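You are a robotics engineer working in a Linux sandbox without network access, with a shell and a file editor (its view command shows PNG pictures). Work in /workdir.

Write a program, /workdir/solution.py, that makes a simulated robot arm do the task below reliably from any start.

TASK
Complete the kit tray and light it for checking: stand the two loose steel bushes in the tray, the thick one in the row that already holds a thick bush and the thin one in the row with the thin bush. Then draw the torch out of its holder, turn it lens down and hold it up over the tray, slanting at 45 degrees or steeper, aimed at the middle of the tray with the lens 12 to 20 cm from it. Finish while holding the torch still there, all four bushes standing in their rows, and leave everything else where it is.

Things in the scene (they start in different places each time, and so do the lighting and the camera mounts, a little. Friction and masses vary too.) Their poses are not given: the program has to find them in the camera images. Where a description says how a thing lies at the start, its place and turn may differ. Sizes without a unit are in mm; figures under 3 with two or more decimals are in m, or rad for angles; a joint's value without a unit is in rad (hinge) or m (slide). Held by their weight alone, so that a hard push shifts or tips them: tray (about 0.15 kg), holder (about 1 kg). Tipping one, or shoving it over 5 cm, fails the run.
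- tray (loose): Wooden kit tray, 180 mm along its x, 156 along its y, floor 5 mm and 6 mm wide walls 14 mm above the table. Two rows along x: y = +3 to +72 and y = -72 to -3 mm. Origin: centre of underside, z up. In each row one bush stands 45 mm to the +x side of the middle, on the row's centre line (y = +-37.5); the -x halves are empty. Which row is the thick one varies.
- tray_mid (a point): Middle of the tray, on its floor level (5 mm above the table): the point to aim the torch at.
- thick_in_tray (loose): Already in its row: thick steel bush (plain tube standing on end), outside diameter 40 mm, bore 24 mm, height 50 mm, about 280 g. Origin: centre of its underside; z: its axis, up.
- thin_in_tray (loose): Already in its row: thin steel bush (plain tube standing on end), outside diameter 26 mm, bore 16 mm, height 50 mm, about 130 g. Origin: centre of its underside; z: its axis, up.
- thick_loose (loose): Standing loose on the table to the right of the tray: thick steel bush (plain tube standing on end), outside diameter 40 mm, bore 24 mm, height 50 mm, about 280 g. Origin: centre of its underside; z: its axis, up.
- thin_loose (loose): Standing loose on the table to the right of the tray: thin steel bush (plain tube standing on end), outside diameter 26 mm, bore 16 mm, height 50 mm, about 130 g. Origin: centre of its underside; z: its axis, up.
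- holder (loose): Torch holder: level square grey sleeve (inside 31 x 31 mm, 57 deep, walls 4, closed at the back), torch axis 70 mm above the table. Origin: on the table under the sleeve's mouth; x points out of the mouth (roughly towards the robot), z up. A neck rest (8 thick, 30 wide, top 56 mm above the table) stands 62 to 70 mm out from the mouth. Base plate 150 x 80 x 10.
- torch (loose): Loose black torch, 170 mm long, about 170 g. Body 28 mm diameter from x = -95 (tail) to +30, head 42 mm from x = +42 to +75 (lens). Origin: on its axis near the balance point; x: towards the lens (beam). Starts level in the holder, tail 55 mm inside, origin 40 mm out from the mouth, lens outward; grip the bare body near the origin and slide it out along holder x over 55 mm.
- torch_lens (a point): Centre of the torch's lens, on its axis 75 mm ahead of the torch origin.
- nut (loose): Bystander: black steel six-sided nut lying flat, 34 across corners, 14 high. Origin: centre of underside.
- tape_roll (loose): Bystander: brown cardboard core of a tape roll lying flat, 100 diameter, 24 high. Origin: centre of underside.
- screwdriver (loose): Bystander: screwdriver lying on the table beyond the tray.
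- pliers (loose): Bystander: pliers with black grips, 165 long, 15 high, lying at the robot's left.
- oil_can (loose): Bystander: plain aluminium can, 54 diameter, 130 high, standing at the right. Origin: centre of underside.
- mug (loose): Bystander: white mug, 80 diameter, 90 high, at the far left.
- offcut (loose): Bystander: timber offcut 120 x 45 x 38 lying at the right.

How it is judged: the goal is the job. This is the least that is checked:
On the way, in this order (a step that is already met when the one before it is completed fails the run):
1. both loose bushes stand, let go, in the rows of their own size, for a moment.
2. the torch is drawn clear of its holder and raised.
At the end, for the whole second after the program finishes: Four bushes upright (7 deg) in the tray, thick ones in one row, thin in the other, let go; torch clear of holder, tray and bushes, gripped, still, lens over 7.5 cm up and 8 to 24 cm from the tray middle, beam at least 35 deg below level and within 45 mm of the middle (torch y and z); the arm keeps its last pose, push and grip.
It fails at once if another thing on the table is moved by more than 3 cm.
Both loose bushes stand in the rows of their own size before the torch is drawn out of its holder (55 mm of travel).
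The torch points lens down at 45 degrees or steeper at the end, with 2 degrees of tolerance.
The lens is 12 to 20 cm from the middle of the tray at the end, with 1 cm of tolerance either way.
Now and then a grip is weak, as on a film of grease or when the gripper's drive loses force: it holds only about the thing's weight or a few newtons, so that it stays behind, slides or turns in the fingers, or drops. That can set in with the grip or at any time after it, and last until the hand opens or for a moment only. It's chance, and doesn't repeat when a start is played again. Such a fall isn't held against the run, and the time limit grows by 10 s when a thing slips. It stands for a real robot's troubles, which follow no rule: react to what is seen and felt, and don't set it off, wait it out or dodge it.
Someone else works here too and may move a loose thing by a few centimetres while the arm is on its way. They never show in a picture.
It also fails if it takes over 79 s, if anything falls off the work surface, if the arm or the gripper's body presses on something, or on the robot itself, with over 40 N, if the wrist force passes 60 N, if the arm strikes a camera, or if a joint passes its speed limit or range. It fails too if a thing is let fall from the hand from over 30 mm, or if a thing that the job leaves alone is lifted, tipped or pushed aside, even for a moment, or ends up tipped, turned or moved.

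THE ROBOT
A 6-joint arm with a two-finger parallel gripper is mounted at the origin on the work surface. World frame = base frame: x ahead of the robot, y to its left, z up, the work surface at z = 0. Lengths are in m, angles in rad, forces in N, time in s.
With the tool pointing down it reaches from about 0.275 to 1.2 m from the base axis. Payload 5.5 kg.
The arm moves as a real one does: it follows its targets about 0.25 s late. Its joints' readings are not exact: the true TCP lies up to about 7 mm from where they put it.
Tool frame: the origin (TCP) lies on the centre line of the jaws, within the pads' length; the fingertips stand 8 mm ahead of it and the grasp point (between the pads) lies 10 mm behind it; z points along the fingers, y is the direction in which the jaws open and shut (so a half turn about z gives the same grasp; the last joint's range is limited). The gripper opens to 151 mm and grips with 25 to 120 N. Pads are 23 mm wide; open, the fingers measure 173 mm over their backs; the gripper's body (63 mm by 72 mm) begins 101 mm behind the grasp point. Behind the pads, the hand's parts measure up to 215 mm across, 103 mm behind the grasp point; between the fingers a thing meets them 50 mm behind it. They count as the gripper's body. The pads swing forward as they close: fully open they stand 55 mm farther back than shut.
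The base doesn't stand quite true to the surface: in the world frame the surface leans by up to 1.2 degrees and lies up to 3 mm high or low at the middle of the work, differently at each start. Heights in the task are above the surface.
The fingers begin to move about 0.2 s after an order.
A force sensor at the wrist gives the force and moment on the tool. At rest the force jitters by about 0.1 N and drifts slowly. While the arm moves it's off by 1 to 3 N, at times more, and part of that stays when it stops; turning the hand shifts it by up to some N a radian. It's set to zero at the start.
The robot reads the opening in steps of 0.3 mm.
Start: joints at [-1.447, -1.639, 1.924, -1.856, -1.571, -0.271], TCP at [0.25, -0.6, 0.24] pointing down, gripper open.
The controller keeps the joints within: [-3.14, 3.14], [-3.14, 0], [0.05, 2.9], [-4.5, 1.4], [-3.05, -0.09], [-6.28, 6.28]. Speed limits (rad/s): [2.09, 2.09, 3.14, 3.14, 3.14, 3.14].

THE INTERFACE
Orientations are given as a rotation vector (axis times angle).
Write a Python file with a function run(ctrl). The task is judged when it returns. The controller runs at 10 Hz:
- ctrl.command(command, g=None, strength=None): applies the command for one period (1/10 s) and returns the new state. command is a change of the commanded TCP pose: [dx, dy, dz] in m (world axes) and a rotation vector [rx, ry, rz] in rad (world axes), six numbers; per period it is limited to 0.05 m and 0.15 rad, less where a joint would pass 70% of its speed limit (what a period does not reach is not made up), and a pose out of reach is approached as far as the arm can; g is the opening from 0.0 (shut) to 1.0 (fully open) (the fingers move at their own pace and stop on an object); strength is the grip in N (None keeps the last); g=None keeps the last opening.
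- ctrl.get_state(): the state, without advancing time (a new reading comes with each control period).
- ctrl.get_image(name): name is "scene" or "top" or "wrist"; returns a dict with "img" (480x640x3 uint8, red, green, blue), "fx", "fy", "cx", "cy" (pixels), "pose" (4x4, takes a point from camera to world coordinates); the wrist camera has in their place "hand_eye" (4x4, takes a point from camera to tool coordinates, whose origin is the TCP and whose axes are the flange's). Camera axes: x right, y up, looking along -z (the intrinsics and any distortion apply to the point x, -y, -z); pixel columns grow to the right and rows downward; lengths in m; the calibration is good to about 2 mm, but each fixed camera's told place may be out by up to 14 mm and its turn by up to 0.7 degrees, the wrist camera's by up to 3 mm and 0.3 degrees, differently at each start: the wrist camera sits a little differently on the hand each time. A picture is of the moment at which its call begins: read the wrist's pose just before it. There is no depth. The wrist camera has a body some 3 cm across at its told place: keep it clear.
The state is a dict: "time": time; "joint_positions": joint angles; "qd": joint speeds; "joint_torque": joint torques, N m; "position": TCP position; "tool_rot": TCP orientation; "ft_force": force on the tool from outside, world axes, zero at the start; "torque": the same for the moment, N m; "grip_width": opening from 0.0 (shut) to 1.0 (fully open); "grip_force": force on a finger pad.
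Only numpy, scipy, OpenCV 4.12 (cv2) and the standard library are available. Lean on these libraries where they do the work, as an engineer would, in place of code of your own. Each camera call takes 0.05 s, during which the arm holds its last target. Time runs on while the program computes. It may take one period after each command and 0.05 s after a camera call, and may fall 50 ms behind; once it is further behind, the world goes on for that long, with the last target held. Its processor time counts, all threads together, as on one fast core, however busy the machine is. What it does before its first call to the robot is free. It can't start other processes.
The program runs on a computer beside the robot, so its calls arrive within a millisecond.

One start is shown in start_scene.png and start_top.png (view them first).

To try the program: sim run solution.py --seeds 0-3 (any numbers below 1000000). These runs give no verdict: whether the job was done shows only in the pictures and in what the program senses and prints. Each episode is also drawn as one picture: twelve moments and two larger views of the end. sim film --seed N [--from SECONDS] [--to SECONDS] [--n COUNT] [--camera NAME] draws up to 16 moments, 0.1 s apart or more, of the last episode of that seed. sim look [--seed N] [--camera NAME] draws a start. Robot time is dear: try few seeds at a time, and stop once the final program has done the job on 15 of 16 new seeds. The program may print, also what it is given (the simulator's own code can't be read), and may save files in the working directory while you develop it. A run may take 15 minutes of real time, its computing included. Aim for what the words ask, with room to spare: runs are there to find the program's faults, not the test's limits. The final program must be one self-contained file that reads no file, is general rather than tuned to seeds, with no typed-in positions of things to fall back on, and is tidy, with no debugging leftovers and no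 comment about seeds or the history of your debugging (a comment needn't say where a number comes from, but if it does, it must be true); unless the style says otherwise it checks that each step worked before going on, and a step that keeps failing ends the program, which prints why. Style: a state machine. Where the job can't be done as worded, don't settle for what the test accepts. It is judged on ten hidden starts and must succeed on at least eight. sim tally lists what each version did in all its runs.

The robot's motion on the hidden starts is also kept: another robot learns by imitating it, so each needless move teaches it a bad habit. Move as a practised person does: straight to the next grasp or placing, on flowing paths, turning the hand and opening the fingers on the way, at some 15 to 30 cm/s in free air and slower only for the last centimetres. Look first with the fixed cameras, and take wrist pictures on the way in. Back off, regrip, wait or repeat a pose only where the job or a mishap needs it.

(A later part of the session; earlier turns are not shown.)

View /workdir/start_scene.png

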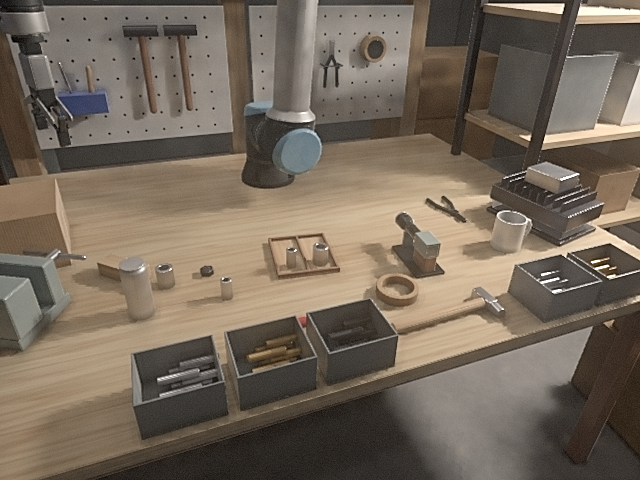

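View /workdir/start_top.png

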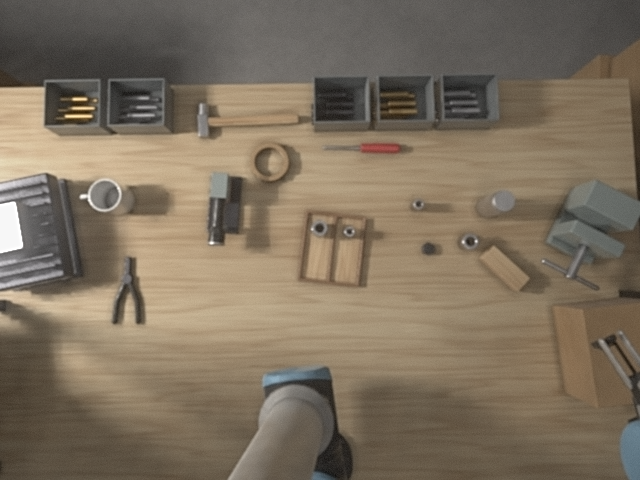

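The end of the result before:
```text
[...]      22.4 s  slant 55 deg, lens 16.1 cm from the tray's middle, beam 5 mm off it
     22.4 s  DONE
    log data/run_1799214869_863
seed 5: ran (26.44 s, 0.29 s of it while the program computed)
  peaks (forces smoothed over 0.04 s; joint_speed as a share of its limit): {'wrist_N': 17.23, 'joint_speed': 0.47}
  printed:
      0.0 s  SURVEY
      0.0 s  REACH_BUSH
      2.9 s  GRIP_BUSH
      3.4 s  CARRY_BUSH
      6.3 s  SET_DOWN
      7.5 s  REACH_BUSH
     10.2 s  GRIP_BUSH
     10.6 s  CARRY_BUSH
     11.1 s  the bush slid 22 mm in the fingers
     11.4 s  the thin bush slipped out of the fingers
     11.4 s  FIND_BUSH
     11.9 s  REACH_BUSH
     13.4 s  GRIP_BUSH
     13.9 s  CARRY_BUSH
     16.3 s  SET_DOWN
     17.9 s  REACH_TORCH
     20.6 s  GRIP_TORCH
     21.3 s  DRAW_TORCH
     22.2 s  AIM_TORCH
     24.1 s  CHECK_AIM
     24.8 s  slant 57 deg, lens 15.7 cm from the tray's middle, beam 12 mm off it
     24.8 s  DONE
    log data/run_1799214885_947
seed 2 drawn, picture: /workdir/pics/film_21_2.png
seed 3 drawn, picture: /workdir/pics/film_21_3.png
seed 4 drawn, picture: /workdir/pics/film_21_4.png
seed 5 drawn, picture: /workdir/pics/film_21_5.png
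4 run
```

```bash
cd /workdir; cat > tr.py <<'E'
exec(open('lib.py').read())
sh,st=load(sys.argv[1])
for c,g,s in st:
    if any(float(a)<s['time']<float(b) for a,b in zip(sys.argv[2::2],sys.argv[3::2])): print('%.2f'%s['time'],round(g*151),(s['position']*1000).round(1),s['ft_force'].round(1),round(s['grip_width']*151,1),round(s['grip_force'],1),(c[:3]*1000).round(1))
E
python3 tr.py 885_947 10 12 15.9 18; echo; python3 tr.py 883_866 3.1 4.2 5.5 7.5 9.6 10.6 12.5 14.2 17.4 19.8
```

View /workdir/pics/film_21_5.png

```text
10.04 54 [ 693.3 -184.2   30.5] [-0.1 -0.5  0.5] 53.9 0.0 [-0.   0.1 -0.3]
10.19 54 [ 693.3 -184.2   25.2] [ 0.4 -0.2 -0.2] 53.9 0.0 [-0.2  0.1 -0.5]
10.29 0 [ 693.3 -184.2   23.5] [-0.  -0.4 -0.5] 53.9 0.0 [0. 0. 0.]
10.39 0 [ 693.3 -184.1   22.6] [ 0.3 -0.5  0. ] 53.9 0.0 [0. 0. 0.]
10.49 0 [ 693.2 -184.2   22.2] [ 0.2 -0.  -0.2] 39.7 0.0 [0. 0. 0.]
10.59 0 [ 693.3 -184.2   22.1] [-7.1 -0.3 22.1] 24.6 39.0 [0. 0. 0.]
10.74 0 [ 693.6 -184.3   22.4] [ 0.9 -0.4  0.1] 24.3 39.7 [0. 0. 7.]
10.84 0 [ 693.  -184.    24.3] [ 0.   0.2 -2.6] 24.6 17.8 [ 0. -0. 14.]
10.99 0 [ 693.2 -184.1   34.2] [ 0.1 -0.1 -1. ] 24.9 4.3 [ 0. -0. 21.]
11.09 0 [ 692.9 -184.    45.3] [ 1.2  0.  -1.2] 24.9 3.2 [-6.9  3.9 25.5]
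11.24 0 [ 689.6 -182.1   69.6] [ 2.2 -0.7 -0.6] 7.3 0.0 [-22.9  13.   19.2]
11.34 54 [ 681.9 -177.7   84.9] [-0.8 -0.   1.9] 0.0 0.0 [ 10.6  -6.1 -15.8]
11.44 54 [ 677.3 -174.9   91.6] [-0.7  0.3  1.3] 0.0 0.0 [ 4.7 -2.7 -4.7]
11.54 54 [ 676.8 -174.7   91.4] [-0.1 -0.5  0.3] 14.2 0.0 [0. 0. 0.]
11.64 54 [ 677.4 -175.1   90. ] [ 0.2 -0.1  0.6] 30.5 0.0 [0. 0. 0.]
11.79 54 [ 678.3 -175.6   88.7] [-0.6 -0.4  0.2] 53.4 0.0 [0. 0. 0.]
11.89 54 [ 678.5 -175.7   88.3] [-0.3 -0.5  0.2] 53.9 0.0 [0. 0. 0.]
15.94 0 [468.3 -56.5  85.4] [-1.1  0.  -1.2] 23.7 39.8 [ -0.7  -0.7 -14.4]
16.09 0 [461.7 -54.3  68.2] [-0.  -0.4 -0.6] 23.7 39.8 [  1.5   1.4 -10.5]
16.19 0 [460.2 -53.4  58.4] [ 0.  -0.6 -2.6] 23.7 39.8 [ 0.6  0.6 -6.4]
16.34 0 [459.7 -52.3  46.6] [-0.1 -0.6 -1.5] 23.7 39.8 [ 0.3  0.2 -1.9]
16.44 0 [459.8 -51.8  41.8] [ 0.5 -0.5 -2. ] 23.7 39.8 [ 0.   0.  -1.2]
16.54 0 [459.9 -51.5  38.8] [ 0.6 -0.5 -1.6] 23.7 39.8 [ 0.   0.  -1.2]
16.64 0 [460.  -51.4  36.6] [ 0.   0.1 -0.8] 23.7 39.8 [ 0.   0.  -1.2]
16.74 0 [460.  -51.3  35. ] [ 0.2 -0.1 -1.1] 23.7 39.8 [ 0.   0.  -1.2]
16.84 0 [460.  -51.3  33.5] [-0.4 -0.5 -0.9] 23.7 39.8 [ 0.   0.  -1.2]
16.94 0 [460.1 -51.3  32.2] [-0.2 -0.1 -0.8] 23.7 39.8 [ 0.   0.  -1.2]
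17.04 0 [460.1 -51.3  31. ] [-0.  -0.5 -0.9] 23.7 39.8 [ 0.   0.  -1.2]
17.14 0 [460.1 -51.3  29.8] [-0.  -1.  -0.7] 23.7 39.8 [ 0.   0.  -1.2]
17.24 0 [460.1 -51.3  28.6] [ 0.4 -0.2 -1.4] 23.7 39.8 [ 0.   0.  -1.2]
17.34 0 [460.1 -51.3  27.4] [ 0.  -0.2 -0.9] 23.7 39.8 [ 0.   0.  -1.2]
17.44 0 [460.1 -51.3  26.2] [-0.2 -0.2 -1.1] 23.7 39.8 [ 0.   0.  -1.2]
17.54 0 [460.1 -51.3  25. ] [-0.  -0.3 -1.6] 23.7 39.8 [ 0.   0.  -1.2]
17.64 48 [460.1 -51.3  23.8] [-0.4 -0.3 -1.6] 23.7 39.8 [0. 0. 0.]
17.74 48 [460.2 -51.4  23.1] [-0.9  0.2  5.9] 23.7 40.8 [0. 0. 0.]
17.84 48 [460.2 -51.4  22.7] [-0.1 -0.4 -0.5] 38.0 0.0 [0. 0. 0.]

3.16 68 [ 378.  -308.8   29. ] [ 0.4 -0.4  0.2] 67.9 0.0 [-0.1 -0.1 -0.4]
3.31 68 [ 377.9 -308.9   23.4] [ 0.4 -0.8  0.2] 67.9 0.0 [-0.3 -0.2 -0.4]
3.41 0 [ 377.8 -309.    21.6] [0.4 0.1 0.2] 67.9 0.0 [0. 0. 0.]
3.51 0 [ 377.7 -309.1   20.6] [ 0.5 -0.2  0.4] 67.9 0.0 [0. 0. 0.]
3.61 0 [ 377.7 -309.1   20.2] [ 0.3 -0.5  0.3] 53.6 0.0 [0. 0. 0.]
3.71 0 [ 377.7 -309.2   20. ] [-8.4  7.3 34.2] 38.3 37.2 [0. 0. 0.]
3.86 0 [ 377.9 -309.5   20.5] [ 1.1 -1.5  0.4] 38.3 40.4 [-0.  0.  7.]
3.96 0 [ 377.5 -308.9   22.3] [ 0.2  0.1 -3.2] 38.3 40.7 [ 0.  0. 14.]
4.11 0 [ 377.5 -309.    32.1] [-0.  -0.3 -3.1] 38.3 40.7 [ 0.1  0.3 21. ]
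5.61 0 [444.8 -81.6  58.5] [-0.3  1.  -2.2] 38.3 40.7 [ 0.   0.1 -7. ]
5.71 0 [445.3 -79.5  51.1] [ 1.1 -0.3 -2.3] 38.3 40.7 [ 0.   0.  -2.7]
5.86 0 [445.5 -78.1  43.3] [-0.3 -0.9 -2.3] 38.3 40.7 [ 0.   0.  -1.2]
5.96 0 [445.6 -77.7  40.4] [-0.5  0.4 -2.5] 38.3 40.7 [ 0.   0.  -1.2]
6.06 0 [445.6 -77.5  38.3] [-0.3 -0.  -1.8] 38.3 40.7 [ 0.   0.  -1.2]
6.16 0 [445.6 -77.5  36.7] [ 0.2  0.3 -2.2] 38.3 40.7 [ 0.   0.  -1.2]
6.26 0 [445.6 -77.4  35.4] [ 0.4 -0.6 -2.1] 38.3 40.7 [ 0.   0.  -1.2]
6.36 0 [445.7 -77.4  34.1] [ 0.1 -0.1 -2.5] 38.3 40.7 [ 0.   0.  -1.2]
6.46 0 [445.7 -77.4  32.8] [ 0.1 -0.  -2.2] 38.3 40.7 [ 0.   0.  -1.2]
6.56 0 [445.7 -77.4  31.6] [ 0.3 -0.4 -2.5] 38.3 40.7 [ 0.   0.  -1.2]
6.66 0 [445.7 -77.4  30.4] [-0.4 -0.4 -2.5] 38.3 40.7 [ 0.   0.  -1.2]
6.76 0 [445.7 -77.4  29.2] [ 0.6 -0.  -2.5] 38.3 40.7 [ 0.   0.  -1.2]
6.86 0 [446.2 -77.8  28.6] [-3.4  2.1 19.5] 38.3 43.0 [ 0.   0.  -1.2]
6.96 0 [447.1 -78.3  28.4] [-5.2  3.5 31.2] 38.3 44.3 [0.  0.  3.3]
7.06 62 [447.2 -78.3  28.6] [-0.   0.8 16.4] 38.3 42.8 [0. 0. 0.]
7.16 62 [446.9 -78.2  28.7] [ 1.8 -1.   7. ] 38.3 41.8 [0. 0. 0.]
7.26 62 [445.9 -77.6  28.3] [-0.5 -0.   0.2] 52.5 0.0 [0. 0. 0.]
7.46 62 [445.7 -77.5  28.7] [-0.3  0.1 -0.4] 62.0 0.0 [0. 0. 7.]
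9.71 54 [ 610.1 -268.9   36.7] [ 0.9 -1.  -0.4] 53.9 0.0 [-0.   0.1 -2.8]
9.81 0 [ 610.2 -269.    31.4] [-0.1 -0.4 -1. ] 53.9 0.0 [0. 0. 0.]
9.91 0 [ 610.2 -269.    28.2] [-0.  -0.6 -0.6] 53.9 0.0 [0. 0. 0.]
10.01 0 [ 610.3 -269.    26.6] [-0.3 -0.  -0. ] 39.7 0.0 [0. 0. 0.]
10.11 0 [ 610.3 -269.    25.9] [-6.5  4.6 32.2] 24.0 31.6 [0. 0. 0.]
10.21 0 [ 610.8 -269.3   26.1] [-4.   2.9 14.9] 23.7 41.2 [0. 0. 0.]
10.36 0 [ 610.8 -269.4   26.3] [-0.3 -0.   5. ] 23.7 39.9 [-0.  0.  7.]
10.46 0 [ 610.2 -268.9   27.9] [-0.2 -0.  -2.2] 23.7 39.9 [ 0. -0. 14.]
12.61 0 [ 427.5 -151.8   55.7] [-0.1 -1.  -1.5] 23.7 39.9 [ 0.1 -0.2 -5.6]
12.71 0 [ 426.9 -151.4   48.5] [ 0.  -0.5 -0.5] 23.7 39.9 [ 0.  -0.1 -1.1]
12.86 0 [ 426.6 -151.4   42.1] [-0.2  0.6 -0.8] 23.7 39.9 [ 0.   0.  -1.2]
12.96 0 [ 426.5 -151.3   39.7] [ 0.4 -0.4 -0.9] 23.7 39.9 [ 0.   0.  -1.2]
13.06 0 [ 426.5 -151.4   38. ] [ 0.3 -0.1 -1.1] 23.7 39.9 [ 0.   0.  -1.2]
13.16 0 [ 426.5 -151.4   36.6] [ 0.2 -0.3 -0.9] 23.7 39.9 [ 0.   0.  -1.2]
13.26 0 [ 426.5 -151.4   35.3] [-0.1  0.6 -0.7] 23.7 39.9 [ 0.   0.  -1.2]
13.36 0 [ 426.5 -151.4   34. ] [ 0.1 -0.1 -1.1] 23.7 39.9 [ 0.   0.  -1.2]
13.46 0 [ 426.5 -151.4   32.8] [-0.1 -0.5 -0.7] 23.7 39.9 [ 0.   0.  -1.2]
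13.56 0 [ 426.5 -151.4   31.6] [-0.2 -0.1 -0.8] 23.7 39.9 [ 0.   0.  -1.2]
13.66 0 [ 427.2 -152.    31.1] [-3.9  3.2 24.7] 23.7 43.0 [ 0.   0.  -1.2]
13.76 0 [ 427.9 -152.6   31. ] [-5.9  4.4 36. ] 23.7 44.5 [0.  0.  3.6]
13.86 48 [ 427.9 -152.6   31.2] [-1.7  1.  20.7] 23.7 42.6 [0. 0. 0.]
13.96 48 [ 427.6 -152.4   31.3] [ 2.1 -1.7  8.3] 23.7 41.0 [0. 0. 0.]
14.06 48 [ 426.7 -151.5   30.8] [ 0.  -0.1 -0.2] 38.0 0.0 [0. 0. 0.]
17.51 58 [488.3 367.9  94.1] [ 0.3 -0.2 -1.2] 58.1 0.0 [-0.1 -0.2 -4.9]
17.61 58 [488.2 368.1  87.6] [ 0.7 -0.4  0.6] 58.1 0.0 [-0.  -0.1 -0.7]
17.76 58 [488.1 368.1  81.8] [-0.2 -0.4 -0.8] 58.1 0.0 [0. 0. 0.]
17.86 0 [488.1 368.1  80.1] [-0.4  0.1  0.3] 58.1 0.0 [0. 0. 0.]
17.96 0 [488.1 368.1  79.3] [-0.2 -0.2 -0.1] 58.1 0.0 [0. 0. 0.]
18.06 0 [488.1 368.1  78.9] [-0.  -0.1  0. ] 43.6 0.0 [0. 0. 0.]
18.16 0 [488.1 368.1  78.7] [0.9 6.2 2. ] 27.7 2.6 [0. 0. 0.]
18.26 0 [488.5 368.3  79.1] [-0.5  0.2  6.7] 25.1 39.9 [0. 0. 0.]
18.41 0 [488.3 368.4  79.1] [ 1.8 -0.2  5. ] 25.1 39.8 [-6.8  1.8  0.3]
18.51 0 [486.1 368.9  79.2] [2.3 0.3 2.7] 25.1 39.9 [-10.6   2.8   0.3]
18.66 0 [477.9 371.   79.2] [ 1.2 -0.9  1.4] 25.1 40.1 [-10.6   2.8   0.2]
18.76 0 [470.8 372.8  79.2] [ 1.   0.5 -0.4] 25.1 40.2 [-10.6   2.8   0.2]
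18.91 0 [458.5 375.9  79.3] [ 1.   0.2 -2.2] 25.1 40.3 [-10.6   2.8   0.1]
19.01 0 [450.4 378.   79.4] [ 0.2  0.2 -2.5] 25.1 40.3 [-10.6   2.8   0.1]
19.16 0 [437.6 381.4  79.6] [-0.1  0.4 -1. ] 25.1 40.3 [-10.6   2.8   0.1]
19.26 0 [429.3 383.5  79.7] [-0.1 -0.8 -1.3] 25.1 40.3 [-10.6   2.8   0.1]
19.41 0 [416.2 386.8  80.2] [-0.  -0.  -3.6] 25.1 40.3 [-10.4   2.7  13. ]
19.51 0 [408.1 388.9  84.6] [ 0.  -0.8 -4. ] 25.1 40.3 [-3.5  0.9 24.7]
19.61 0 [401.5 390.6  96.4] [-0.1 -1.2 -3.5] 25.1 40.3 [-0.3 -0.7 27.8]
19.71 0 [398.  391.2 115. ] [-0.5  0.4 -1.7] 25.1 40.3 [  7.  -17.4  17.2]
```

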